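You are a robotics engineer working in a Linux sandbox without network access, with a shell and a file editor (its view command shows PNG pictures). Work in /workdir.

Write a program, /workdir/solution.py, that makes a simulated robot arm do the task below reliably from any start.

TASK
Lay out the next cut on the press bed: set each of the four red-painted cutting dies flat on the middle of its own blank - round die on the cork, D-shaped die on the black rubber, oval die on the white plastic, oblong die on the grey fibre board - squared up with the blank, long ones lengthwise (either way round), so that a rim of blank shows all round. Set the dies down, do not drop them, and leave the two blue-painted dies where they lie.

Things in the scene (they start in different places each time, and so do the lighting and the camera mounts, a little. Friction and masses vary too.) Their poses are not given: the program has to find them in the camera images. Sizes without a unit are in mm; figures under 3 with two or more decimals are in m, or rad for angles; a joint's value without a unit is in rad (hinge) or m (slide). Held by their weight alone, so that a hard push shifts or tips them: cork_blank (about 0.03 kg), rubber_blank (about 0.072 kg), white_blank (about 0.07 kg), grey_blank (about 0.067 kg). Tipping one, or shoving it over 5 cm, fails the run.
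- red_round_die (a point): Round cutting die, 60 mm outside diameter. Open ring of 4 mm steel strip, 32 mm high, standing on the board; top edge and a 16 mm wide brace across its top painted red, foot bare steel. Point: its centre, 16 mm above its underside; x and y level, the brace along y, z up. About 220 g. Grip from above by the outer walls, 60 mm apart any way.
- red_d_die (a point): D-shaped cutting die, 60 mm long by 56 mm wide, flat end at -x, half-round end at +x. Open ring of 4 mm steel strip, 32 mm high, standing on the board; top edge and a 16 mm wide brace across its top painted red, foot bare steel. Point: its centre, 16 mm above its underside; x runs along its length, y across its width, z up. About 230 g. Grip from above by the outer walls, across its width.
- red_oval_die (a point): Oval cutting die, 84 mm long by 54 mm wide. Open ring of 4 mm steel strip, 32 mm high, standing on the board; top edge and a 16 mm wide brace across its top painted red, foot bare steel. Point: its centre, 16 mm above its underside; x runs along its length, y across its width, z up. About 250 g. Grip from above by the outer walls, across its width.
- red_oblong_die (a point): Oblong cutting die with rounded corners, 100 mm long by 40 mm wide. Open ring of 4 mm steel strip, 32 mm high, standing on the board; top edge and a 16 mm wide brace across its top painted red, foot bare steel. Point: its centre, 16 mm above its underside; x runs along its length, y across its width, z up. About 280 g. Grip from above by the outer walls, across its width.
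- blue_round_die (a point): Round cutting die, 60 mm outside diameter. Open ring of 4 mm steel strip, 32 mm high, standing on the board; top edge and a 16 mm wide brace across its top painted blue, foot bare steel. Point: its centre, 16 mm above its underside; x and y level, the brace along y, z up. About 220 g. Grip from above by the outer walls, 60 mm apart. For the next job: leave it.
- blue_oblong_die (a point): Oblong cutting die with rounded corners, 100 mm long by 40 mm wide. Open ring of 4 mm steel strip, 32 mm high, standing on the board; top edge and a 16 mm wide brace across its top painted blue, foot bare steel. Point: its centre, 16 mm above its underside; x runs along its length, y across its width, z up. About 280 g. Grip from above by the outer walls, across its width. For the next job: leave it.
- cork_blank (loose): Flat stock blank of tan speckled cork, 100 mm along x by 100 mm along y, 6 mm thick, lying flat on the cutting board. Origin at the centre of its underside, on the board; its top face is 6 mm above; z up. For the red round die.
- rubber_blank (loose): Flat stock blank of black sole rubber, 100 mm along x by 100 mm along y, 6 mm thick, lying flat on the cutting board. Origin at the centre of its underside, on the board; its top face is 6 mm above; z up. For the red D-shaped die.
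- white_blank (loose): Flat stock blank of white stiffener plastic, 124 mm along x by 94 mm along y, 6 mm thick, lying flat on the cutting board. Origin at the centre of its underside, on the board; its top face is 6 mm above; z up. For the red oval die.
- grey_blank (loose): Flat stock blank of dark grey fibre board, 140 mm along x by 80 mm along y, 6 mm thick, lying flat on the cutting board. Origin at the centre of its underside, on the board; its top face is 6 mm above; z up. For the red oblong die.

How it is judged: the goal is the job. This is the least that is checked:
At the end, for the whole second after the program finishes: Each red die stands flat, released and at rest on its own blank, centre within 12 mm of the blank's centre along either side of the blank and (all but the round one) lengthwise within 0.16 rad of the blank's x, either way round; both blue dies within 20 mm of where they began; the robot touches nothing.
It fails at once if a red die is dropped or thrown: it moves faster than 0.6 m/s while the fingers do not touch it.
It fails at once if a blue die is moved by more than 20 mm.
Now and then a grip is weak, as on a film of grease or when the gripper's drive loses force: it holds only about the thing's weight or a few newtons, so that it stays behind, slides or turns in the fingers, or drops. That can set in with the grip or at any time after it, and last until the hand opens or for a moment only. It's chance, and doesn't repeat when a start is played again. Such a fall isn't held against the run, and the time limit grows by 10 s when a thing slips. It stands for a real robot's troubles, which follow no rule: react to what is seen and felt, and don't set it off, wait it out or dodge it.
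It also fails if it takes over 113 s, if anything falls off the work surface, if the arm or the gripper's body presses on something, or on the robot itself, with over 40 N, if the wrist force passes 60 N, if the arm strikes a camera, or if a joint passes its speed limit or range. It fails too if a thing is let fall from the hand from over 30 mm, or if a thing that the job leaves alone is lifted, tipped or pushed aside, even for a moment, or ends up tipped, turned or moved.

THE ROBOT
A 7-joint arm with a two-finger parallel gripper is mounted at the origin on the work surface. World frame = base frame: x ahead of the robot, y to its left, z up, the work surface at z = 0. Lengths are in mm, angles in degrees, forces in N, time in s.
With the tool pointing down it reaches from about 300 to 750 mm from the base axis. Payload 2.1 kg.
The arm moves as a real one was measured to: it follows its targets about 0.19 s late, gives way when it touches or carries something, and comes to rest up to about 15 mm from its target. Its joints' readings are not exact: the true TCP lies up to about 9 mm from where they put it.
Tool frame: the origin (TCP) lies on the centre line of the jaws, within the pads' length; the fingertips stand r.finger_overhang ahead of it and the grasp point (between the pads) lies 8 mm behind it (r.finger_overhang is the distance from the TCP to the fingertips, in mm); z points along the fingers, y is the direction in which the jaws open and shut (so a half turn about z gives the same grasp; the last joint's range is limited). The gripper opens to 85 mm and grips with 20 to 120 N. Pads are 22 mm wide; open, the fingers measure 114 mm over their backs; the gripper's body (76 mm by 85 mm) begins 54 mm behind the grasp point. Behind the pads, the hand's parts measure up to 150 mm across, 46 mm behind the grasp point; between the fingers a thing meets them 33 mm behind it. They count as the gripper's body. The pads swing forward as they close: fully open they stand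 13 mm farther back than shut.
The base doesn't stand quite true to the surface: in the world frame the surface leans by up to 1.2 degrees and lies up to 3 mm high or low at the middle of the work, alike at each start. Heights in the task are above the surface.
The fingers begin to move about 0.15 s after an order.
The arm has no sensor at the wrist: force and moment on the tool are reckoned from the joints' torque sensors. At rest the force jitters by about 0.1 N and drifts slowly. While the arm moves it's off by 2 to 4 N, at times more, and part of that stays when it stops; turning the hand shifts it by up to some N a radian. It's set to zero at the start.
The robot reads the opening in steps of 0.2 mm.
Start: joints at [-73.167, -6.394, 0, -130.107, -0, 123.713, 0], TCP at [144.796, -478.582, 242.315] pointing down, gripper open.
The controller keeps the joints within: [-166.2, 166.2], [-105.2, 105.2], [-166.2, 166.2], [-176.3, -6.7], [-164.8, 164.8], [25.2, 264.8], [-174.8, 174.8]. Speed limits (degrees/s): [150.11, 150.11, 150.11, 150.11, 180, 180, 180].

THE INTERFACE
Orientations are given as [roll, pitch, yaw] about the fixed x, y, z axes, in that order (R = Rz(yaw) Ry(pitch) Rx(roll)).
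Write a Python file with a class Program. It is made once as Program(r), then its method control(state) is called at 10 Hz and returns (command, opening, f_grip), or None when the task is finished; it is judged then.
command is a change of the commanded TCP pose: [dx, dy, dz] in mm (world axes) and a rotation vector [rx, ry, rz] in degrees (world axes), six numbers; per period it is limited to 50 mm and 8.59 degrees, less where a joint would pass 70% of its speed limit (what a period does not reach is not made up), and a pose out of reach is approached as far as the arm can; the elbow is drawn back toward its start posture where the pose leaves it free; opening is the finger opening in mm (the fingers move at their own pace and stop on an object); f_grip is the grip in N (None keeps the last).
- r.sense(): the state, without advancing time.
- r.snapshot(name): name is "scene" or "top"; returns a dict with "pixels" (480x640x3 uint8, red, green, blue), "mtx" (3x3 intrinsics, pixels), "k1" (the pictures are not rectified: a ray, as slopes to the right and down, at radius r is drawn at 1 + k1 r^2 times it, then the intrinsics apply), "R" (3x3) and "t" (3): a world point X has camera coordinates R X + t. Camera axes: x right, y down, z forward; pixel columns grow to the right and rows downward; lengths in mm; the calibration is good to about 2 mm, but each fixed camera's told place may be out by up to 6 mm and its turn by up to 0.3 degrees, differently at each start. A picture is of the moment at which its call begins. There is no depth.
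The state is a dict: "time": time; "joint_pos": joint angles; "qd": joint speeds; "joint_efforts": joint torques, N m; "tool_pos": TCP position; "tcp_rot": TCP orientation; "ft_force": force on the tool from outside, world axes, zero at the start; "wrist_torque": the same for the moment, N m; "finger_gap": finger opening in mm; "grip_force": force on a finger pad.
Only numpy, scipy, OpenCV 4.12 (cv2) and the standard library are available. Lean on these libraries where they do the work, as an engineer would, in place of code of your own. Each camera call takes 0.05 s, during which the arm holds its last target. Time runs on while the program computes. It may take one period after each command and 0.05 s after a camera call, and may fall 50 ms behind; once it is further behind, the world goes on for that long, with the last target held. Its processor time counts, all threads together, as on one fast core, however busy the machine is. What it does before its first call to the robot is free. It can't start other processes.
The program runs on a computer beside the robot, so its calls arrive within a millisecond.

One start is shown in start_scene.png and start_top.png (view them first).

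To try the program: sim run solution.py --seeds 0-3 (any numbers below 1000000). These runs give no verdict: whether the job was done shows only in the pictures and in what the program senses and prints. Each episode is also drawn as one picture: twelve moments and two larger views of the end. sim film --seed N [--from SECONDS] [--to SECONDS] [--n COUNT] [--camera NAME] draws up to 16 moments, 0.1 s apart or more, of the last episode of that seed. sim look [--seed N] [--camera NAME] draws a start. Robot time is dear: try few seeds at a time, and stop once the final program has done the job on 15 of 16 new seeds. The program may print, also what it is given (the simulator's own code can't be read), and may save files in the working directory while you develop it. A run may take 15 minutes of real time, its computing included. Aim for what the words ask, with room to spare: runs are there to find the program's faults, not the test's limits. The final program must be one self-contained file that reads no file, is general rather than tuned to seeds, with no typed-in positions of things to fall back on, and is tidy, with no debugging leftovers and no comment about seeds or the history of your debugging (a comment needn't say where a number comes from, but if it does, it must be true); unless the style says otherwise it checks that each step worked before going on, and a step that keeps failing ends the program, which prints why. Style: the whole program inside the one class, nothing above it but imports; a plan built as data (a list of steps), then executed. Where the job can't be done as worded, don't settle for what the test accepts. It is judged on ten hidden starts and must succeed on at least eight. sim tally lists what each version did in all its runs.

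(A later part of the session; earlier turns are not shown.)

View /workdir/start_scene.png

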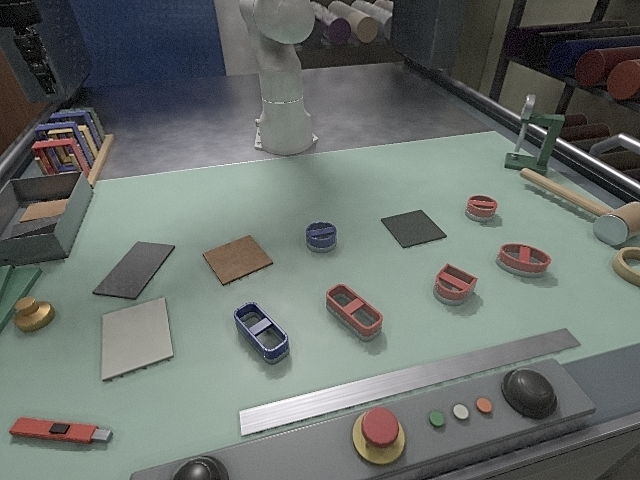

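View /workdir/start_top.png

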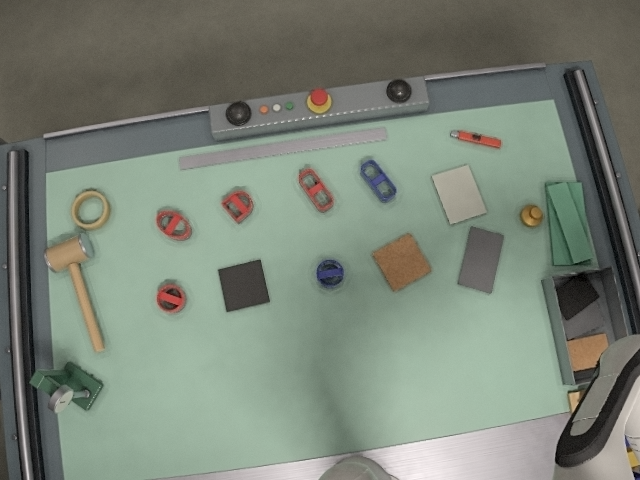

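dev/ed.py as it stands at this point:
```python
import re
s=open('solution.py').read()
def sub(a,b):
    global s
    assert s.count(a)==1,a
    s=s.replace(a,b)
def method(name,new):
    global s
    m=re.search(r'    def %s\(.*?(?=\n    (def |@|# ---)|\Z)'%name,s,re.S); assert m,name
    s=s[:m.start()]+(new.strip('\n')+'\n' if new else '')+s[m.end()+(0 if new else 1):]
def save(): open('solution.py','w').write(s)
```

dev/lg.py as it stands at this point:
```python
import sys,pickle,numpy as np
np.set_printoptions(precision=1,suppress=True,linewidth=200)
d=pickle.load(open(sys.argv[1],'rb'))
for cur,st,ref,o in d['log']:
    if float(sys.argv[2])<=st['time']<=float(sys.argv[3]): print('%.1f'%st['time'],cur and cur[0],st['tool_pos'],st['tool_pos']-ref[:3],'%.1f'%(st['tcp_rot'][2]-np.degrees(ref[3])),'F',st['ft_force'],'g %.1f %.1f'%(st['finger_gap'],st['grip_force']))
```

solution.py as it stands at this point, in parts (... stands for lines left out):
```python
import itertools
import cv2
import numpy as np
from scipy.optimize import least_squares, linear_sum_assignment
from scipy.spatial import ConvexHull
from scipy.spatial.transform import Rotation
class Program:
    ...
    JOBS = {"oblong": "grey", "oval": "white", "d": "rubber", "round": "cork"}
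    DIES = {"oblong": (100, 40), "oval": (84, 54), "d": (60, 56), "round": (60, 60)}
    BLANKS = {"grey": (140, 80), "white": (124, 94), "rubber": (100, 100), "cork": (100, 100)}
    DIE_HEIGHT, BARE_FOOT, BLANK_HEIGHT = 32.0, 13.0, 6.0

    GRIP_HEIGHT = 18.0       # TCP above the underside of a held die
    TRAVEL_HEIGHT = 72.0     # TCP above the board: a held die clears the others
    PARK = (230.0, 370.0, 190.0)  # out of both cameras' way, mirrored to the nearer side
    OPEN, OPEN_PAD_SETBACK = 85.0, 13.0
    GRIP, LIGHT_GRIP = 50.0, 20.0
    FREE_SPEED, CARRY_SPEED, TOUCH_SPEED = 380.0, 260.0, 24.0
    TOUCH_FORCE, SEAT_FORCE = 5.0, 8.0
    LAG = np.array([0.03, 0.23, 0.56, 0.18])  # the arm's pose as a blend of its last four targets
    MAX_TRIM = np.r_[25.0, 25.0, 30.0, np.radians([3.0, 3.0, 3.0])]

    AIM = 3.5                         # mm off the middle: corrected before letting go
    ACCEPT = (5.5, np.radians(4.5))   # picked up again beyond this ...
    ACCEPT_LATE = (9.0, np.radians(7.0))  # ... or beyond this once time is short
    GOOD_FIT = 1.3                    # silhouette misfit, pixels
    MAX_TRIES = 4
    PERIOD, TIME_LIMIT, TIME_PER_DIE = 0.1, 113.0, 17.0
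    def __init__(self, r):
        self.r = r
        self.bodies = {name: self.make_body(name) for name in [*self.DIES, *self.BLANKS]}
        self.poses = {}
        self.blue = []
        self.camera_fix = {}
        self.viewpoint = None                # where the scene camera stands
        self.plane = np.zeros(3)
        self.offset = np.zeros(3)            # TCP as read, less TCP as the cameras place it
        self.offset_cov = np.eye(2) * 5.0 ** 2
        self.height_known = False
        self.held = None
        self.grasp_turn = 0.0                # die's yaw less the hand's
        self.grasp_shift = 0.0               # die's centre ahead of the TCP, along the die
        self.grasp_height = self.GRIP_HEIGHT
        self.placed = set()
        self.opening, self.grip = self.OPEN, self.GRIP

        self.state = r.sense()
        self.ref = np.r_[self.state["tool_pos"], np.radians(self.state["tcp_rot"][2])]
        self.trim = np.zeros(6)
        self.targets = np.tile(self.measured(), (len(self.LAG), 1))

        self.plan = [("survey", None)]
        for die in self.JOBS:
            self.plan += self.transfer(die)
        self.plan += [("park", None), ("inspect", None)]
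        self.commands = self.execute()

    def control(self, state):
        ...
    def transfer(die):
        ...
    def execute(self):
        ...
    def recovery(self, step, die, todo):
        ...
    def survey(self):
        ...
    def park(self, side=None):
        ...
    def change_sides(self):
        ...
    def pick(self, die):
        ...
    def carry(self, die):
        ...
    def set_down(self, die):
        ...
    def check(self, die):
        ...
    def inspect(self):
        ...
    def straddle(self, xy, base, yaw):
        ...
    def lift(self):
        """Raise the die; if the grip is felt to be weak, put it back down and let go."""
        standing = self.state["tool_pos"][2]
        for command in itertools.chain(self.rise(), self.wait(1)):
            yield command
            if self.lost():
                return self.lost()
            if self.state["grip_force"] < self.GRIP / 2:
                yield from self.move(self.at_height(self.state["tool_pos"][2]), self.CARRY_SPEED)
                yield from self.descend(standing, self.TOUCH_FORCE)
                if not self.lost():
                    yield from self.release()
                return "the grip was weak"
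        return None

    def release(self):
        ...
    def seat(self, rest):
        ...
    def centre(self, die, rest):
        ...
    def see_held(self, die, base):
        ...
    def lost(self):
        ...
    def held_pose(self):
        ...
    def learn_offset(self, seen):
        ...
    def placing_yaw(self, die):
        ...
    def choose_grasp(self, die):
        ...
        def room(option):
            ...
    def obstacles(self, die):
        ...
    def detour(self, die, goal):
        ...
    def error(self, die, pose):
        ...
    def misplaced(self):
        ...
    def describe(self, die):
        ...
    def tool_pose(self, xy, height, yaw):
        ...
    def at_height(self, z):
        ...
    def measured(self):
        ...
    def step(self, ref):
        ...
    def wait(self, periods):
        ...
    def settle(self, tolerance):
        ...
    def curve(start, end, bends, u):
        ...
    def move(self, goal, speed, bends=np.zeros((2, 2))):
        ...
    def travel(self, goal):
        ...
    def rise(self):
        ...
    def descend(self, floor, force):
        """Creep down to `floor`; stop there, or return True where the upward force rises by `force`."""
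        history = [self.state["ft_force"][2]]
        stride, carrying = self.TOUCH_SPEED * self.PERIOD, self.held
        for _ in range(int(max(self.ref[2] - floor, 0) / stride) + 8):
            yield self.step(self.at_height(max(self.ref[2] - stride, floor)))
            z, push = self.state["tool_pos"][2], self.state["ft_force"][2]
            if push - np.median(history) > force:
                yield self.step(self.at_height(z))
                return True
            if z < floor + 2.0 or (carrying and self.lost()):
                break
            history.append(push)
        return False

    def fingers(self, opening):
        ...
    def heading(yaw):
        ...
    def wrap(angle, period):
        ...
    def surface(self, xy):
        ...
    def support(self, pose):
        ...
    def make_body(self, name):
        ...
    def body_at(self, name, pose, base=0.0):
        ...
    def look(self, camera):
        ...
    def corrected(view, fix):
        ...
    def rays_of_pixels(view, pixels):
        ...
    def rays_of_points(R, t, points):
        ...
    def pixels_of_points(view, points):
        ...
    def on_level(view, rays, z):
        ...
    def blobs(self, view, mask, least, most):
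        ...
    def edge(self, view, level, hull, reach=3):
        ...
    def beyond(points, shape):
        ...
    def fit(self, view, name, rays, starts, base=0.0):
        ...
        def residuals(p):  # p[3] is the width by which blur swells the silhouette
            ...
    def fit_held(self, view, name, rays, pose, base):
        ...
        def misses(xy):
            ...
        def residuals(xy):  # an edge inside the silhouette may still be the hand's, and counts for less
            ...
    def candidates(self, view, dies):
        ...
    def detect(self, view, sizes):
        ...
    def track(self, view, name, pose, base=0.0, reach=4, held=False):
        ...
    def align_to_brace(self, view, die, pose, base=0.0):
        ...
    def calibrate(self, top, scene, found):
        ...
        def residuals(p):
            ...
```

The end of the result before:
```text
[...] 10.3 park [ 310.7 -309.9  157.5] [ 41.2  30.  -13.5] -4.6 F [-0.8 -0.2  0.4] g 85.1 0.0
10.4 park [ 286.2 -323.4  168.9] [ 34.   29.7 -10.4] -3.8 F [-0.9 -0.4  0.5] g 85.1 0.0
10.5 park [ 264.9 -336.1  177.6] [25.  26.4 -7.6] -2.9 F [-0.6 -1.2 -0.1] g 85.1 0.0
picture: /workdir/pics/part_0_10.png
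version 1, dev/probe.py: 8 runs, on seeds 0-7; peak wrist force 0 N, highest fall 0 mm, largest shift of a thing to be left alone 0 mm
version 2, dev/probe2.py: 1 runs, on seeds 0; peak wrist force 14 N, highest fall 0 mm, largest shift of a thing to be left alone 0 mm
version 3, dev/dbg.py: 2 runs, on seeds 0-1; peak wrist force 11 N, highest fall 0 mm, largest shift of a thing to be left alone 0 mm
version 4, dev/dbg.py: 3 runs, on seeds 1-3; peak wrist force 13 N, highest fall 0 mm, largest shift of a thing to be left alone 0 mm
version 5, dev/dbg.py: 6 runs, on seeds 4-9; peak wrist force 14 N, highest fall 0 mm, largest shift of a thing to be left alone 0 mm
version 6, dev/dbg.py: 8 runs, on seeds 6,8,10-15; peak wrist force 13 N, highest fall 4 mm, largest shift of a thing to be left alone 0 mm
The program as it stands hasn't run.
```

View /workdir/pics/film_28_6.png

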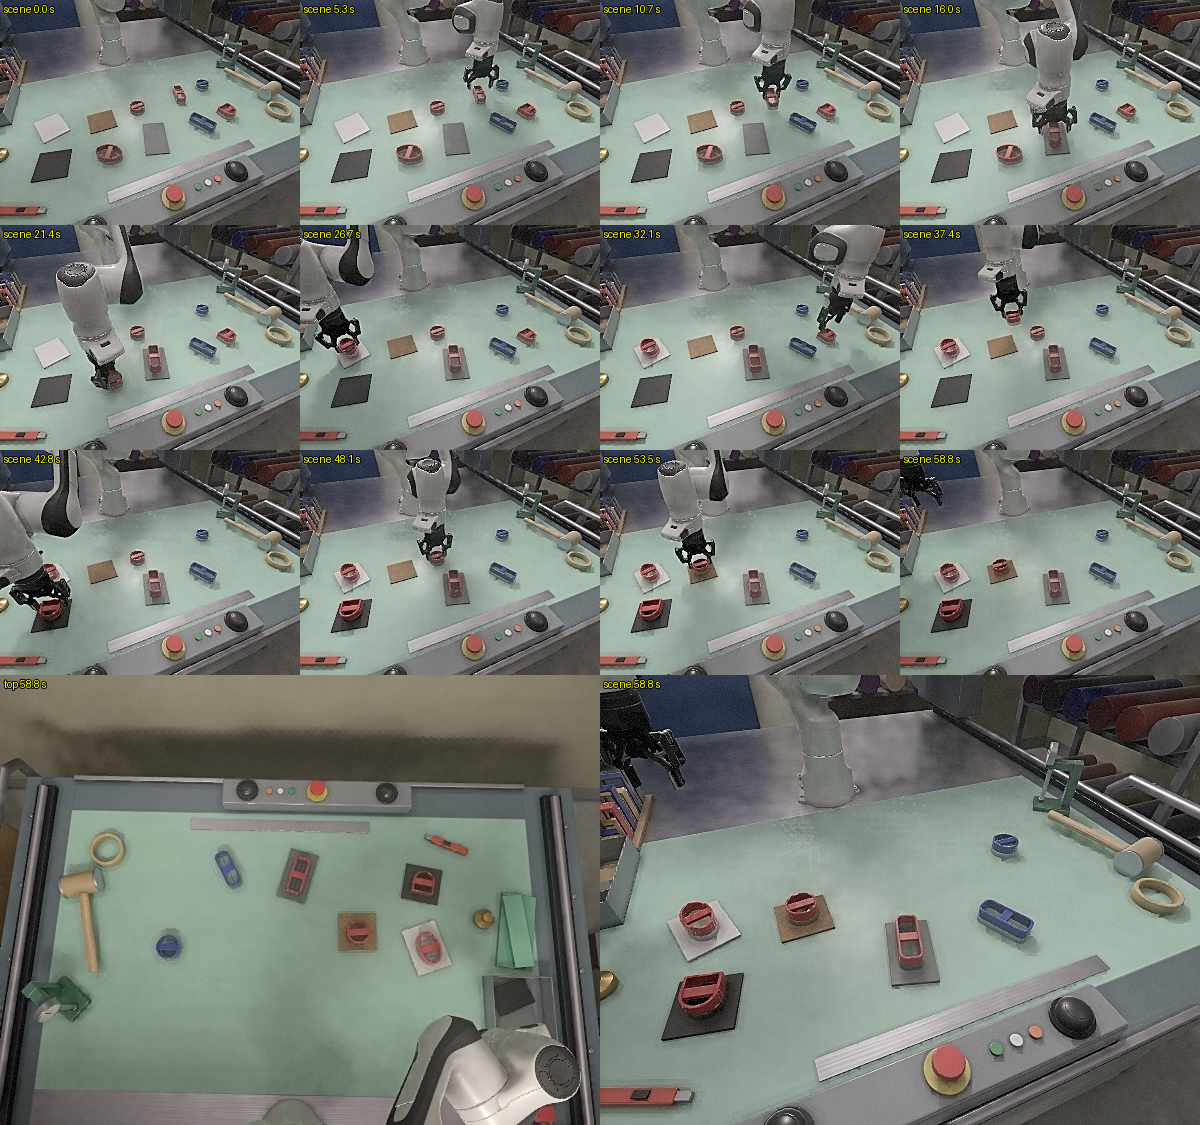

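```bash
cd /workdir; cat > dev/e6.py <<'E'
from ed import *
sub('''                yield from self.descend(standing, self.TOUCH_FORCE)
                if not self.lost():''','''                if not self.lost():
                    yield from self.descend(standing, self.TOUCH_FORCE)
                if not self.lost():''')
sub('< self.GRIP / 2','< 0.7 * self.GRIP')
sub('/ stride) + 8)','/ stride) + 15)')
sub('TOUCH_FORCE, SEAT_FORCE = 5.0, 8.0','TOUCH_FORCE, SEAT_FORCE = 5.0, 12.0')
sub('''np.zeros(3)            # TCP as read, less TCP as the cameras place it
        self.offset_cov = np.eye(2) * 5.0 ** 2''','''np.array(self.USUAL_OFFSET)  # refined by touch and by sight during the job
        self.offset_cov = np.diag([2.5, 4.0]) ** 2''')
sub("    MAX_TRIM =","    USUAL_OFFSET = (0.0, -5.5, -2.0)          # TCP as read, less TCP as the cameras place it\n    MAX_TRIM =")
save()
E
python3 dev/e6.py
cat > dev/inj.py <<'E'

_Q = Program
class Program(_Q):
    """faults: oval gripped with the hand pitched (so it is tilted in the fingers); round die aimed 17 mm aside"""
    ang=0.; want=0.; ax=np.array([0,1.,0]); done=set()
    def straddle(s,xy,base,yaw):
        die=s.cur[1]
        if die in('oval','d') and die not in s.done:
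            s.ax=np.r_[s.heading(yaw+np.pi/2),0]; s.want=25. if die=='oval' else -15.; yield from s.wait(12)
        if die=='round' and die not in s.done: s.offset[:2]+=17*s.heading(yaw+np.pi/2)
        s.done.add(die)
        return (yield from super().straddle(xy,base,yaw))
    def lift(s):
        f=yield from super().lift()
        if s.want: s.want=0.; yield from s.wait(12)
        return f
    def seat(s,rest):
        z=s.state['tool_pos'][2]; yield from super().seat(rest); print('  seat',round(s.state['time'],1),round(z-rest,1),'->',round(s.state['tool_pos'][2]-rest,1))
    def control(s,st):
        s.H=getattr(s,'H',[0,0,0,0]); st=dict(st)
        st['tcp_rot']=(Rotation.from_rotvec(-s.ax*(s.LAG@s.H),degrees=True)*Rotation.from_euler('xyz',st['tcp_rot'],degrees=True)).as_euler('xyz',degrees=True)
        c=super().control(st)
        if c is None: return c
        d=np.clip(s.want-s.ang,-3,3); s.ang+=d; s.H=[s.ang]+s.H[:3]; c[0][3:]+=s.ax*d
        return c
E
cat > dev/inj2.py <<'E'

_Q = Program
class Program(_Q):
    """fault: the jaws spring open for a moment in mid-carry"""
    n={}
    def control(s,st):
        c=super().control(st)
        if c and s.cur[0]=='carry' and s.cur[1] in('oblong','d'):
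            k=s.n[s.cur]=s.n.get(s.cur,0)+1
            if 9<=k<=10: return c[0],s.DIES[s.cur[1]][1]+6,c[2]
        return c
E
cat solution.py dev/tail.py dev/inj.py > dev/f1.py; cat solution.py dev/tail.py dev/inj2.py > dev/f2.py; sim run dev/f1.py --seeds 16; sim run dev/f2.py --seeds 17; sim tally | tail -3
```

```text
seed 16: ran (76.78 s, 1.18 s of it while the program computed)
  peaks (forces smoothed over 0.04 s; joint_speed as a share of its limit): {'wrist_N': 18.06, 'joint_speed': 0.43}
  printed:
      15.6 ('check', 'oblong') seen-guess [-1.2 -0.2] err [0.1 1.1] -0.0 fit 0.79 dz  gh 18.9 off [-0.2 -8.3 -0.9]
      seat 28.4 12.5 -> 1.8
      29.8 ('check', 'oval') seen-guess [ 0.2 -2.9] err [-4.8  0.7] 0.3 fit 0.33 dz  gh 17.5 off [-0.2 -8.3 -0.9]
      40.5 ('set_down', 'd') seen-guess [ 2.9 -2.8] err [-3.2  2.8] 0.0 fit 1.1 dz 8.9 gh 18.1 off [-0.2 -8.3 -0.9]
      seat 44.3 6.1 -> 5.5
      45.7 ('check', 'd') seen-guess [-7.2 -2.2] err [6.8 1.5] 1.4 fit 0.47 dz  gh 18.1 off [-0.3 -7.4 -0.9]
    45.7 s: check d failed: d die: 6.9 mm and 0.6 degrees off
      54.4 ('check', 'd') seen-guess [-0.4 -2. ] err [-1.2  0.9] 6.5 fit 0.58 dz  gh 18.5 off [-0.5 -6.8 -0.9]
      72.8 ('check', 'round') seen-guess [-1.   2.2] err [ 0.2 -0.9] 0.0 fit 0.79 dz  gh 18.5 off [ 0.1 -5.7 -0.9]
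    oblong die: 1.6 mm and 0.6 degrees off
    oval die: 3.5 mm and 0.2 degrees off
    d die: 1.1 mm and 0.4 degrees off
    round die: 1.3 mm and 0.0 degrees off
    All four dies are on their blanks.
    end 75.0 /workdir/runs/r8796066362.pkl plane [-1.1 -2.6 -5.4]
seed 16 drawn, picture: /workdir/pics/film_29_16.png
1 run
seed 17: ran (75.29 s, 1.49 s of it while the program computed)
  peaks (forces smoothed over 0.04 s; joint_speed as a share of its limit): {'wrist_N': 11.74, 'joint_speed': 0.47}
  printed:
    10.9 s: carry oblong failed: the die slipped out of the fingers
      24.3 ('check', 'oblong') seen-guess [-0.6  2.1] err [ 1.5 -1.5] 1.2 fit 0.58 dz  gh 17.6 off [-0.2 -8.1 -1.5]
      35.2 ('check', 'oval') seen-guess [ 0.5 -0.1] err [-2.6 -0.1] -0.0 fit 0.48 dz  gh 18.3 off [-0.3 -7.8 -1.5]
    41.5 s: carry d failed: the die slipped out of the fingers
      55.1 ('check', 'd') seen-guess [0.7 0.3] err [-1.8 -0.6] -0.6 fit 0.43 dz  gh 17.6 off [-0.2 -8.  -1.5]
      71.4 ('check', 'round') seen-guess [-0.2  1. ] err [ 1.6 -0.7] 0.0 fit 0.57 dz  gh 17.5 off [ 0.8 -8.6 -1.5]
    oblong die: 3.2 mm and 0.3 degrees off
    oval die: 2.1 mm and 1.2 degrees off
    d die: 0.8 mm and 0.5 degrees off
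    round die: 2.8 mm and 0.0 degrees off
    All four dies are on their blanks.
    end 73.5 /workdir/runs/r9120876216.pkl plane [-0.8 -3.1 -5.1]
seed 17 drawn, picture: /workdir/pics/film_30_17.png
1 run
version 7, dev/f1.py: 1 runs, on seeds 16; peak wrist force 18 N, highest fall 1 mm, largest shift of a thing to be left alone 0 mm
version 8, dev/f2.py: 1 runs, on seeds 17; peak wrist force 12 N, highest fall 29 mm, largest shift of a thing to be left alone 0 mm
The program as it stands hasn't run.
```

View /workdir/pics/film_30_17.png

```bash
cd /workdir; python3 dev/lg.py runs/r8796066362.pkl 55 68 | awk 'NR%3==0'; sed -n 1,400p solution.py
```

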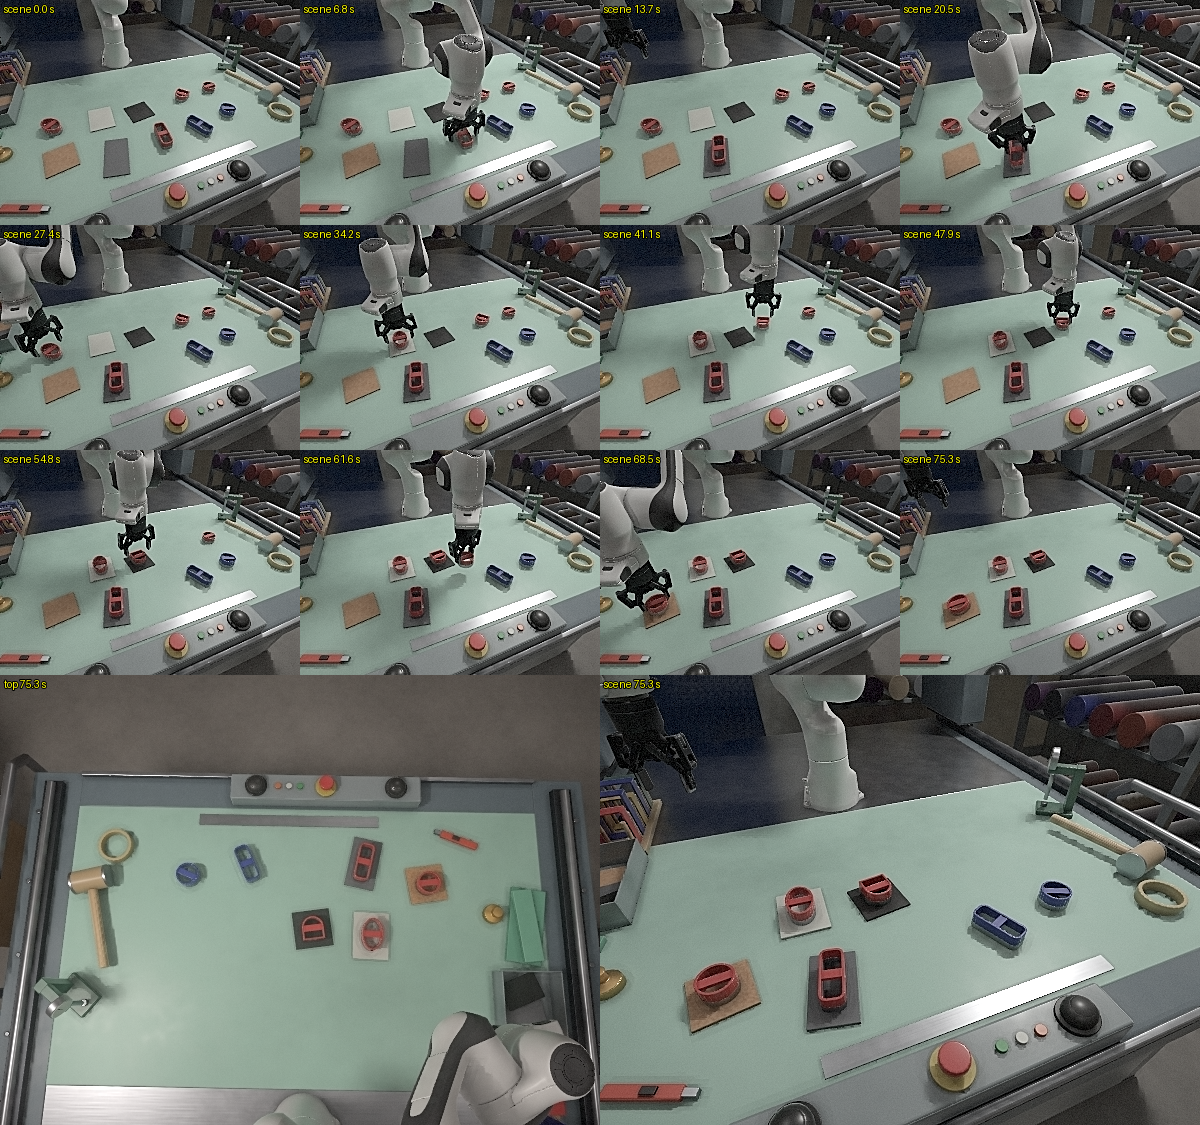

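```text
55.2 pick [ 453.8 -286.5   85.6] [-0.4 38.9 10. ] -6.5 F [ 1.5  2.3 -0.2] g 85.1 0.0
55.5 pick [ 448.6 -344.5   70.5] [-2.   4.1 -1.5] -2.1 F [ 1.   2.4 -0. ] g 85.1 0.0
55.8 pick [ 454.  -346.9   64.8] [ 8.2 -9.  15.6] 0.4 F [1.5 1.7 1.3] g 85.1 0.0
56.1 pick [ 448.8 -334.9   44.3] [ 5.1 -1.8  5.2] 0.7 F [ 1.3  2.2 -0.4] g 85.1 0.0
56.4 pick [ 444.7 -332.1   35.3] [1. 1. 1.] 0.6 F [2.1 2.8 0.5] g 85.1 0.0
56.7 pick [ 444.  -333.    34.1] [0.3 0.  7.1] 0.4 F [1.8 2.6 0.7] g 85.1 0.0
57.0 pick [ 443.9 -333.8   30.7] [ 0.2 -0.7 10.9] 0.3 F [1.  4.  6.4] g 85.1 2.6
57.3 pick [ 444.1 -333.9   30.7] [ 0.5 -0.8 -9. ] 0.1 F [0.9 3.8 7.6] g 85.1 3.2
57.6 pick [ 444.3 -333.9   31. ] [  0.6  -0.8 -11.1] -0.1 F [1.7 3.  2.1] g 85.1 0.4
57.9 pick [ 445.6 -333.9   33.2] [ 5.1 -8.2 -5.8] -0.2 F [1.3 2.  0.7] g 85.1 0.0
58.2 pick [ 444.1 -328.5   37.8] [ 3.6 -2.7 -1.2] -0.2 F [2.4 1.3 0. ] g 85.1 0.0
58.5 pick [ 441.  -325.1   39.7] [0.5 0.7 3.1] -0.2 F [2.3 1.  0.2] g 85.1 0.0
58.8 pick [ 438.4 -323.    37.7] [-2.1  2.7  8.3] -0.1 F [2.7 1.3 0.4] g 85.1 0.0
59.1 pick [ 435.7 -321.1   33.1] [-4.8  4.6 10.9] -0.1 F [1.5 1.7 1.1] g 85.1 0.0
59.4 pick [ 436.2 -321.6   29.8] [-4.3  4.2 -2.2] -0.1 F [ 2.   2.4 -0. ] g 85.1 0.1
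59.7 pick [ 441.2 -325.2   32.6] [ 0.7  0.5 -9.4] -0.1 F [ 2.3  3.  -0.1] g 85.1 0.0
60.0 pick [ 445.  -328.2   35.7] [ 1.3  4.8 -4.8] -0.1 F [ 1.   3.2 -1. ] g 85.1 0.0
60.3 pick [ 447.1 -336.6   41. ] [0.2 3.8 1.9] -0.6 F [2.5 2.  0.4] g 85.1 0.0
60.6 pick [ 446.6 -339.4   42.3] [-0.4  1.   8.1] -0.4 F [2.5 2.4 1. ] g 85.1 0.0
60.9 pick [ 444.6 -338.4   32.9] [-2.3  2.   5.9] -0.1 F [ 1.2  1.9 -0.9] g 85.1 0.0
61.2 pick [ 446.3 -340.1   31. ] [-0.6  0.3  0. ] 0.0 F [0.1 3.9 6.3] g 85.1 3.0
61.5 pick [ 446.7 -340.6   31.4] [ -0.2  -0.2 -10.7] 0.1 F [1.3 3.3 0.7] g 85.1 0.1
61.8 pick [ 448.2 -343.2   33.2] [ 2.5 -5.5 -8.5] 0.1 F [1.6 2.3 0.3] g 85.1 0.0
62.1 pick [ 446.2 -337.2   35.7] [  8.6 -17.9  -3.3] 0.4 F [1.4 1.5 0.8] g 85.1 0.0
62.4 pick [ 436.7 -320.7   39.8] [-0.9 -1.4  0.8] 0.9 F [2.  1.4 0. ] g 85.1 0.0
62.7 pick [ 434.4 -318.4   40.2] [-3.2  0.9  8.5] 0.4 F [2.2 1.8 0. ] g 85.1 0.0
63.0 pick [ 433.7 -317.8   35.6] [-3.9  1.6 11. ] 0.1 F [2.  1.9 0.8] g 85.1 0.0
63.3 pick [ 435.4 -318.3   28.7] [-2.3  1.  10.8] -0.1 F [0.  2.2 6. ] g 85.1 2.6
63.6 pick [ 436.4 -318.6   28.8] [ -1.2   0.8 -10.5] -0.2 F [0.8 1.9 3. ] g 85.1 1.2
63.9 pick [ 441.2 -319.2   31.3] [  3.6   0.1 -10.6] -0.0 F [ 1.4  1.6 -0.3] g 85.1 0.0
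64.2 pick [ 444.1 -321.4   35.7] [-1.8 16.6 -4.3] -0.0 F [ 1.3  2.7 -1.1] g 85.1 0.0
64.5 pick [ 449.2 -339.    45.9] [-0.5  7.8  6.8] -1.0 F [1.4 2.8 0.4] g 85.1 0.0
64.8 pick [ 449.4 -346.4   39.3] [-0.3  0.4  2.6] -0.6 F [1.2 2.8 1.1] g 85.1 0.0
65.1 pick [ 448.7 -346.    32.8] [-1.   0.8  3.4] -0.2 F [1.3 2.6 0.8] g 85.1 0.0
65.4 pick [ 447.6 -345.4   28.3] [-2.2  1.4  6. ] 0.1 F [ 1.8  2.1 -0. ] g 85.1 0.0
65.7 pick [ 447.3 -347.4   20.8] [-2.5 -0.6  2.7] 0.2 F [0.3 2.9 0.7] g 85.1 0.0
66.0 pick [ 448.2 -348.8   16.9] [-1.5 -2.  -1.2] 0.2 F [1.6 3.2 0.1] g 79.5 0.0
66.3 pick [ 451.2 -350.    18.5] [ 1.5 -3.2  0.4] 0.2 F [ 2.1  1.9 -0.9] g 58.2 56.9
66.6 pick [ 451.5 -350.    18.7] [  1.8  -3.2 -26.4] 0.3 F [ 1.2  2.  -3.1] g 58.2 56.8
66.9 pick [ 456.  -351.1   43.5] [  6.3  -4.3 -28.6] 0.4 F [ 2.2  2.  -4.7] g 58.2 56.8
67.2 carry [ 454.  -349.2   79.8] [-4.8 -2.9  7.7] 0.4 F [ 2.   0.5 -2.6] g 58.2 56.8
67.5 carry [ 461.7 -340.    77.6] [-44.9   3.7   5.7] 0.1 F [-0.3  2.1 -2.9] g 58.2 56.8
67.8 carry [ 524.6 -333.6   77.6] [-50.1   6.4   5.9] -0.1 F [ 0.5  1.9 -1.7] g 58.2 56.8
import itertools

import cv2
import numpy as np
from scipy.optimize import least_squares, linear_sum_assignment
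from scipy.spatial import ConvexHull
from scipy.spatial.transform import Rotation


class Program:
    """Sets each red cutting die on the middle of its own blank.

    Things are found by fitting their known silhouettes to the pictures; a pose is [x, y, yaw] in
    mm and rad. Each step of the plan is a generator that yields one arm command per period and
    returns None, or the reason why it failed.
    """

    # Narrowest die first: it leaves the most room in the jaws while the hand's offset is unknown.
    JOBS = {"oblong": "grey", "oval": "white", "d": "rubber", "round": "cork"}
    DIES = {"oblong": (100, 40), "oval": (84, 54), "d": (60, 56), "round": (60, 60)}
    BLANKS = {"grey": (140, 80), "white": (124, 94), "rubber": (100, 100), "cork": (100, 100)}
    DIE_HEIGHT, BARE_FOOT, BLANK_HEIGHT = 32.0, 13.0, 6.0

    GRIP_HEIGHT = 18.0       # TCP above the underside of a held die
    TRAVEL_HEIGHT = 72.0     # TCP above the board: a held die clears the others
    PARK = (230.0, 370.0, 190.0)  # out of both cameras' way, mirrored to the nearer side
    OPEN, OPEN_PAD_SETBACK = 85.0, 13.0
    GRIP, LIGHT_GRIP = 50.0, 20.0
    FREE_SPEED, CARRY_SPEED, TOUCH_SPEED = 380.0, 260.0, 24.0
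    TOUCH_FORCE, SEAT_FORCE = 5.0, 12.0
    LAG = np.array([0.03, 0.23, 0.56, 0.18])  # the arm's pose as a blend of its last four targets
    USUAL_OFFSET = (0.0, -5.5, -2.0)          # TCP as read, less TCP as the cameras place it
    MAX_TRIM = np.r_[25.0, 25.0, 30.0, np.radians([3.0, 3.0, 3.0])]

    AIM = 3.5                         # mm off the middle: corrected before letting go
    ACCEPT = (5.5, np.radians(4.5))   # picked up again beyond this ...
    ACCEPT_LATE = (9.0, np.radians(7.0))  # ... or beyond this once time is short
    GOOD_FIT = 1.3                    # silhouette misfit, pixels
    MAX_TRIES = 4
    PERIOD, TIME_LIMIT, TIME_PER_DIE = 0.1, 113.0, 17.0

    def __init__(self, r):
        self.r = r
        self.bodies = {name: self.make_body(name) for name in [*self.DIES, *self.BLANKS]}
        self.poses = {}
        self.blue = []
        self.camera_fix = {}
        self.viewpoint = None                # where the scene camera stands
        self.plane = np.zeros(3)
        self.offset = np.array(self.USUAL_OFFSET)  # refined by touch and by sight during the job
        self.offset_cov = np.diag([2.5, 4.0]) ** 2
        self.height_known = False
        self.held = None
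        self.grasp_turn = 0.0                # die's yaw less the hand's
        self.grasp_shift = 0.0               # die's centre ahead of the TCP, along the die
        self.grasp_height = self.GRIP_HEIGHT
        self.placed = set()
        self.opening, self.grip = self.OPEN, self.GRIP

        self.state = r.sense()
        self.ref = np.r_[self.state["tool_pos"], np.radians(self.state["tcp_rot"][2])]
        self.trim = np.zeros(6)
        self.targets = np.tile(self.measured(), (len(self.LAG), 1))

        self.plan = [("survey", None)]
        for die in self.JOBS:
            self.plan += self.transfer(die)
        self.plan += [("park", None), ("inspect", None)]
        self.commands = self.execute()

    def control(self, state):
        self.state = state
        command = next(self.commands, None)
        return None if command is None else (command, self.opening, self.grip)

    # ---------------------------------------------------------------- plan

    @staticmethod
    def transfer(die):
        return [(step, die) for step in ("pick", "carry", "set_down", "check")]

    def execute(self):
        todo, failures = list(self.plan), {}
        while todo:
            step, die = todo.pop(0)
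            fault = yield from getattr(self, step)(*([die] if die else []))
            if fault is None:
                continue
            print(f"{self.state['time']:.1f} s: {step} {die or ''} failed: {fault}")
            failures[step, die] = failures.get((step, die), 0) + 1
            if failures[step, die] >= self.MAX_TRIES:
                print(f"Stopped: {step} keeps failing.")
                return
            todo = self.recovery(step, die, todo)
        print("All four dies are on their blanks.")

    def recovery(self, step, die, todo):
        """The steps that remain after `step` has failed."""
        if step == "survey":
            return [("change_sides", None), ("survey", None)] + todo
        if step == "inspect":
            redo = [s for name in self.misplaced() for s in self.transfer(name)]
            return redo + [("park", None), ("inspect", None)]
        rest = self.transfer(die) + [s for s in todo if s[1] != die]
        if step == "check" and die in self.poses:
            return rest
        return [("park", None), ("survey", None)] + rest

    # ---------------------------------------------------------------- steps

    def survey(self):
        """Find every die and blank; the first time, also bring the cameras into agreement."""
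        yield from self.wait(1)
        top, scene = self.look("top"), self.look("scene")
        found = self.detect(top, self.DIES)
        for blank in self.BLANKS if self.camera_fix else ():
            pose, misfit = self.track(top, blank, self.poses[blank])
            found[blank] = pose if misfit < self.GOOD_FIT else self.poses[blank]
        if not self.camera_fix:
            found.update(self.detect(top, self.BLANKS))
        missing = [name for name in self.bodies if name not in found]
        if missing:
            return "not seen lying flat: " + ", ".join(missing)
        self.blue = [centre for _, centre in self.blobs(top, top["blue"] > 0.1, 500, 6500)]
        if self.camera_fix:
            self.poses = found
            for die in self.DIES:
                self.poses[die] = self.track(top, die, found[die], self.support(found[die]))[0]
        elif not self.calibrate(top, scene, found):
            return "the two cameras do not see the same things"
        else:
            scene["R"], scene["t"] = self.corrected(scene, self.camera_fix["scene"])
        for die in self.DIES:
            pose = self.poses[die]
            self.poses[die] = (pose + self.align_to_brace(scene, die, pose, self.support(pose))) / 2
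        return None

    def park(self, side=None):
        yield from self.rise()
        self.opening = self.OPEN
        side = side or np.sign(self.ref[1]) or 1.0
        x, y, z = self.PARK
        yield from self.travel([x, side * y, z, side * 0.5])
        yield from self.wait(2)

    def change_sides(self):
        yield from self.park(-np.sign(self.ref[1]))

    def pick(self, die):
        pose = self.poses[die]
        yaw, shift = self.choose_grasp(die)
        xy = pose[:2] - shift * self.heading(yaw)
        base = self.support(pose)
        self.opening, self.grip = self.OPEN, self.GRIP
        yield from self.rise()
        yield from self.travel(self.tool_pose(xy, self.TRAVEL_HEIGHT, yaw))
        fault = yield from self.straddle(xy, base, yaw)
        if fault:
            return fault
        yield from self.fingers(0.0)
        gap = self.state["finger_gap"]
        if abs(gap - self.DIES[die][1]) > 5.0:
            yield from self.fingers(self.OPEN)
            return f"the jaws closed to {gap:.0f} mm"
        self.held = die
        self.grasp_turn = 0.0 if die == "round" else np.pi * np.round((pose[2] - yaw) / np.pi)
        self.grasp_shift = shift
        self.grasp_height = self.state["tool_pos"][2] - self.tool_pose(xy, base, yaw)[2]
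        return (yield from self.lift())

    def carry(self, die):
        blank = self.poses[self.JOBS[die]]
        yaw = self.placing_yaw(die)
        goal = self.tool_pose(blank[:2] - self.grasp_shift * self.heading(yaw), self.TRAVEL_HEIGHT, yaw)
        yield from self.move(goal, self.CARRY_SPEED, self.detour(die, goal))
        yield from self.wait(2)
        return self.lost()

    def set_down(self, die):
        """Centre the die just above its blank, touch down, look again, and let go."""
        rest = self.tool_pose(self.ref[:2], self.BLANK_HEIGHT + self.grasp_height, 0)[2]
        # A die that has slid in the fingers hangs lower, so the slow approach begins early.
        yield from self.move(self.at_height(rest + 24.0), self.CARRY_SPEED)
        touched = not self.lost() and (yield from self.descend(rest + 9.0, self.TOUCH_FORCE))
        for corrections_left in (2, 1, 0):
            if not touched and not self.lost():
                yield from self.centre(die, rest)
            if not touched and not self.lost():
                yield from self.descend(rest - 18.0, self.TOUCH_FORCE)
            if self.lost():
                return self.lost()
            early = self.state["tool_pos"][2] - rest
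            if early > 6.0:
                yield from self.seat(rest)
            if abs(early) > 6.0:  # the die has moved in the fingers and cannot be steered
                break
            rest += early
            seen = self.see_held(die, self.BLANK_HEIGHT)
            if seen is None:
                break
            self.learn_offset(seen)
            if not corrections_left or np.linalg.norm(self.error(die, seen)[0]) < self.AIM:
                break
            yield from self.move(self.at_height(rest + 9.0), self.CARRY_SPEED)
            yield from self.settle(1.5)
            touched = False
        self.poses[die] = self.held_pose()
        yield from self.release()
        self.placed.add(die)
        yield from self.move(self.at_height(rest + self.TRAVEL_HEIGHT), self.CARRY_SPEED)
        return None

    def check(self, die):
        yield from self.wait(2)
        scene = self.look("scene")
        pose, misfit = self.track(scene, die, self.poses.pop(die), self.BLANK_HEIGHT, reach=8)
        if misfit > self.GOOD_FIT:
            return "the die is not seen flat on its blank"
        self.poses[die] = self.align_to_brace(scene, die, pose, self.BLANK_HEIGHT)
        return self.describe(die) if die in self.misplaced() else None

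    def inspect(self):
        fault = yield from self.survey()
        if fault:
            return fault
        for die in self.JOBS:
            print(self.describe(die))
        wrong = self.misplaced()
        return "out of place: " + ", ".join(wrong) if wrong else None

    # ---------------------------------------------------------------- handling

    def straddle(self, xy, base, yaw):
        """Lower the open fingers round a die, feeling sideways if one of them lands on it."""
        sideways = self.heading(yaw + np.pi / 2)
        for side in (0.0, 8.0, -8.0, 15.0, -15.0):
            goal = self.tool_pose(xy + side * sideways, base + self.GRIP_HEIGHT, yaw)
            margin = 7.0 if self.height_known else 13.0
            above = goal + [0, 0, self.DIE_HEIGHT - self.GRIP_HEIGHT + margin, 0]
            yield from self.move(above, self.CARRY_SPEED)
            yield from self.settle(2.5)
            floor = goal[2] if self.height_known else goal[2] - self.GRIP_HEIGHT - 18.0
            touched = yield from self.descend(floor, self.TOUCH_FORCE)
            if touched and self.state["tool_pos"][2] > goal[2] - 4.0:
                yield from self.move(self.at_height(above[2] + 3.0), self.CARRY_SPEED)
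                yield from self.wait(2)
                continue
            if not self.height_known:
                if not touched:
                    return "the board was not felt"
                tips = self.state["tool_pos"][2] - (self.r.finger_overhang - self.OPEN_PAD_SETBACK)
                self.offset[2] += tips - (goal[2] - self.GRIP_HEIGHT)
                self.height_known = True
                yield from self.move(self.at_height(self.tool_pose(xy, base + self.GRIP_HEIGHT, yaw)[2]), 100.0)
                yield from self.settle(1.2)
            self.offset[:2] += side * sideways
            return None
        return "a finger keeps landing on something"

    def lift(self):
        """Raise the die; if the grip is felt to be weak, put it back down and let go."""
        standing = self.state["tool_pos"][2]
        for command in itertools.chain(self.rise(), self.wait(1)):
            yield command
            if self.lost():
                return self.lost()
            if self.state["grip_force"] < 0.7 * self.GRIP:
                yield from self.move(self.at_height(self.state["tool_pos"][2]), self.CARRY_SPEED)
                if not self.lost():
                    yield from self.descend(standing, self.TOUCH_FORCE)
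                if not self.lost():
                    yield from self.release()
                return "the grip was weak"
        return None

    def release(self):
        self.held = None
        yield from self.fingers(self.OPEN)

    def seat(self, rest):
        """Press home, under a light grip, a die that has slid or turned in the fingers."""
        self.grip = self.LIGHT_GRIP
        yield from self.wait(3)
        yield from self.descend(rest, self.SEAT_FORCE)

    def centre(self, die, rest):
        """Shift a hovering die over the middle of its blank; it would stand with the TCP at `rest`."""
        yield from self.wait(2)
        seen = self.see_held(die, self.BLANK_HEIGHT + self.state["tool_pos"][2] - rest)
        if seen is not None:
            self.learn_offset(seen)
            xy = self.state["tool_pos"][:2] + self.error(die, seen)[0]
            yield from self.move(np.r_[xy, self.ref[2:]], self.CARRY_SPEED)
            yield from self.settle(1.5)

    def see_held(self, die, base):
        pose, misfit = self.track(self.look("scene"), die, self.held_pose(), base, reach=8, held=True)
        return pose if misfit < self.GOOD_FIT else None

    def lost(self):
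        """The reason, if the die is no longer between the fingers."""
        if self.held and self.state["finger_gap"] < self.DIES[self.held][1] - 10.0:
            self.held = None
        return None if self.held else "the die slipped out of the fingers"

    def held_pose(self):
        yaw = self.ref[3]
        xy = self.state["tool_pos"][:2] - self.offset[:2] + self.grasp_shift * self.heading(yaw)
        return np.r_[xy, yaw + self.grasp_turn]

    def learn_offset(self, seen):
        """A held die is centred between the jaws, so it shows the hand's offset across them."""
        along, across = self.heading(self.ref[3]), self.heading(self.ref[3] + np.pi / 2)
        gain = self.offset_cov @ across / (across @ self.offset_cov @ across + 3.0 ** 2)
        self.offset[:2] += gain * (across @ (self.held_pose()[:2] - seen[:2]))
        self.offset_cov -= np.outer(gain, across @ self.offset_cov)
        self.grasp_shift += along @ (seen[:2] - self.held_pose()[:2])

    def placing_yaw(self, die):
        """Of a square blank's two axes, the one nearer the robot's x counts as lengthwise."""
        blank = self.poses[self.JOBS[die]]
        if die == "round":
            return np.clip(np.arctan2(*(self.viewpoint[:2] - blank[:2])[::-1]), -0.7, 0.7)
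        return self.wrap(blank[2], np.pi / 2 if die == "d" else np.pi)

    def choose_grasp(self, die):
        """The hand's yaw and the die's shift along the pads that keep the fingers off other dies."""
        pose, placing = self.poses[die], self.placing_yaw(die)
        if die == "round":
            options = [(placing + turn, 0.0) for turn in (0, 0.4, -0.4, 0.8, -0.8, 1.2, -1.2)]
        else:
            yaw = placing + self.wrap(pose[2] - placing, np.pi)
            # The D's straight sides and its weight both lie toward its flat end.
            options = [(yaw, 4.0 * np.cos(pose[2] - yaw) if die == "d" else 0.0)]
        others = self.obstacles(die)

        def room(option):
            fingers = pose[:2] + np.outer([-50, 50], self.heading(option[0] + np.pi / 2))
            gaps = np.linalg.norm(fingers[:, None] - others[:, :2], axis=2) - others[:, 2]
            return min(gaps.min(), 30.0)

        return max(options, key=room)

    def obstacles(self, die):
        """Rows of x, y, radius for the dies other than `die`."""
        rows = [[*self.poses[n][:2], self.DIES[n][0] / 2] for n in self.DIES if n != die]
        return np.array(rows + [[*centre, 50.0] for centre in self.blue])

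    def detour(self, die, goal):
        """The bends of a path that keeps the die from passing over others, in case it slips."""
        grid = list(itertools.product(np.linspace(-300, 300, 7), np.linspace(-150, 150, 3)))
        bends = np.array(list(itertools.product(grid, grid)))
        paths = self.curve(self.ref[:2], goal[:2], bends, np.linspace(0, 1, 30))
        steps = np.linalg.norm(np.diff(paths, axis=1), axis=2)
        others = self.obstacles(die)
        gaps = np.linalg.norm(paths[:, 1:, None] - others[:, :2], axis=3) - others[:, 2]
        overlap = np.maximum(self.DIES[die][0] / 2 + 20.0 - gaps, 0).sum(axis=2)
        reach = np.linalg.norm(paths[:, 1:], axis=2)
        outside = np.maximum(reach - 730.0, 0) + np.maximum(340.0 - paths[:, 1:, 0], 0)
        return bends[np.argmin((steps * (1 + overlap / 8 + outside)).sum(axis=1))]

    def error(self, die, pose):
        """The shift and turn that would bring a die from `pose` to the middle of its blank."""
        turn = 0.0 if die == "round" else self.wrap(self.placing_yaw(die) - pose[2], np.pi)
        return self.poses[self.JOBS[die]][:2] - pose[:2], turn

    def misplaced(self):
        """The dies that were set down and need to be picked up again."""
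        needed = self.TIME_PER_DIE * (len(self.JOBS) - len(self.placed) + 1.5)
        mm, rad = self.ACCEPT if self.state["time"] + needed < self.TIME_LIMIT else self.ACCEPT_LATE
        errors = {die: self.error(die, self.poses[die]) for die in self.JOBS if die in self.placed}
        return [die for die, (shift, turn) in errors.items() if np.linalg.norm(shift) > mm or abs(turn) > rad]

    def describe(self, die):
        shift, turn = self.error(die, self.poses[die])
        return f"{die} die: {np.linalg.norm(shift):.1f} mm and {abs(np.degrees(turn)):.1f} degrees off"

    # ---------------------------------------------------------------- motion

    def tool_pose(self, xy, height, yaw):
        return np.r_[np.r_[xy, self.surface(xy) + height] + self.offset, yaw]

    def at_height(self, z):
        return np.r_[self.ref[:2], z, self.ref[3]]

    def measured(self):
        """Position, lean about x and y, and yaw of the hand."""
        yaw = self.ref[3] + self.wrap(np.radians(self.state["tcp_rot"][2]) - self.ref[3], 2 * np.pi)
        actual = Rotation.from_euler("xyz", self.state["tcp_rot"], degrees=True)
        lean = (actual * Rotation.from_euler("xyz", [np.pi, 0, yaw]).inv()).as_rotvec()
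        return np.r_[self.state["tool_pos"], lean[:2], yaw]

    def step(self, ref):
        """One period toward `ref`, trimming out whatever error the arm's lag does not explain."""
        sag = self.LAG @ self.targets - self.measured()
        self.trim = np.clip(self.trim + 0.55 * (sag - self.trim), -self.MAX_TRIM, self.MAX_TRIM)
        target = np.r_[ref[:3], 0.0, 0.0, ref[3]] + self.trim
        change = target - self.targets[0]
        self.ref, self.targets = ref, np.vstack([target, self.targets[:-1]])
        return np.r_[change[:3], np.degrees(change[3:])]
```

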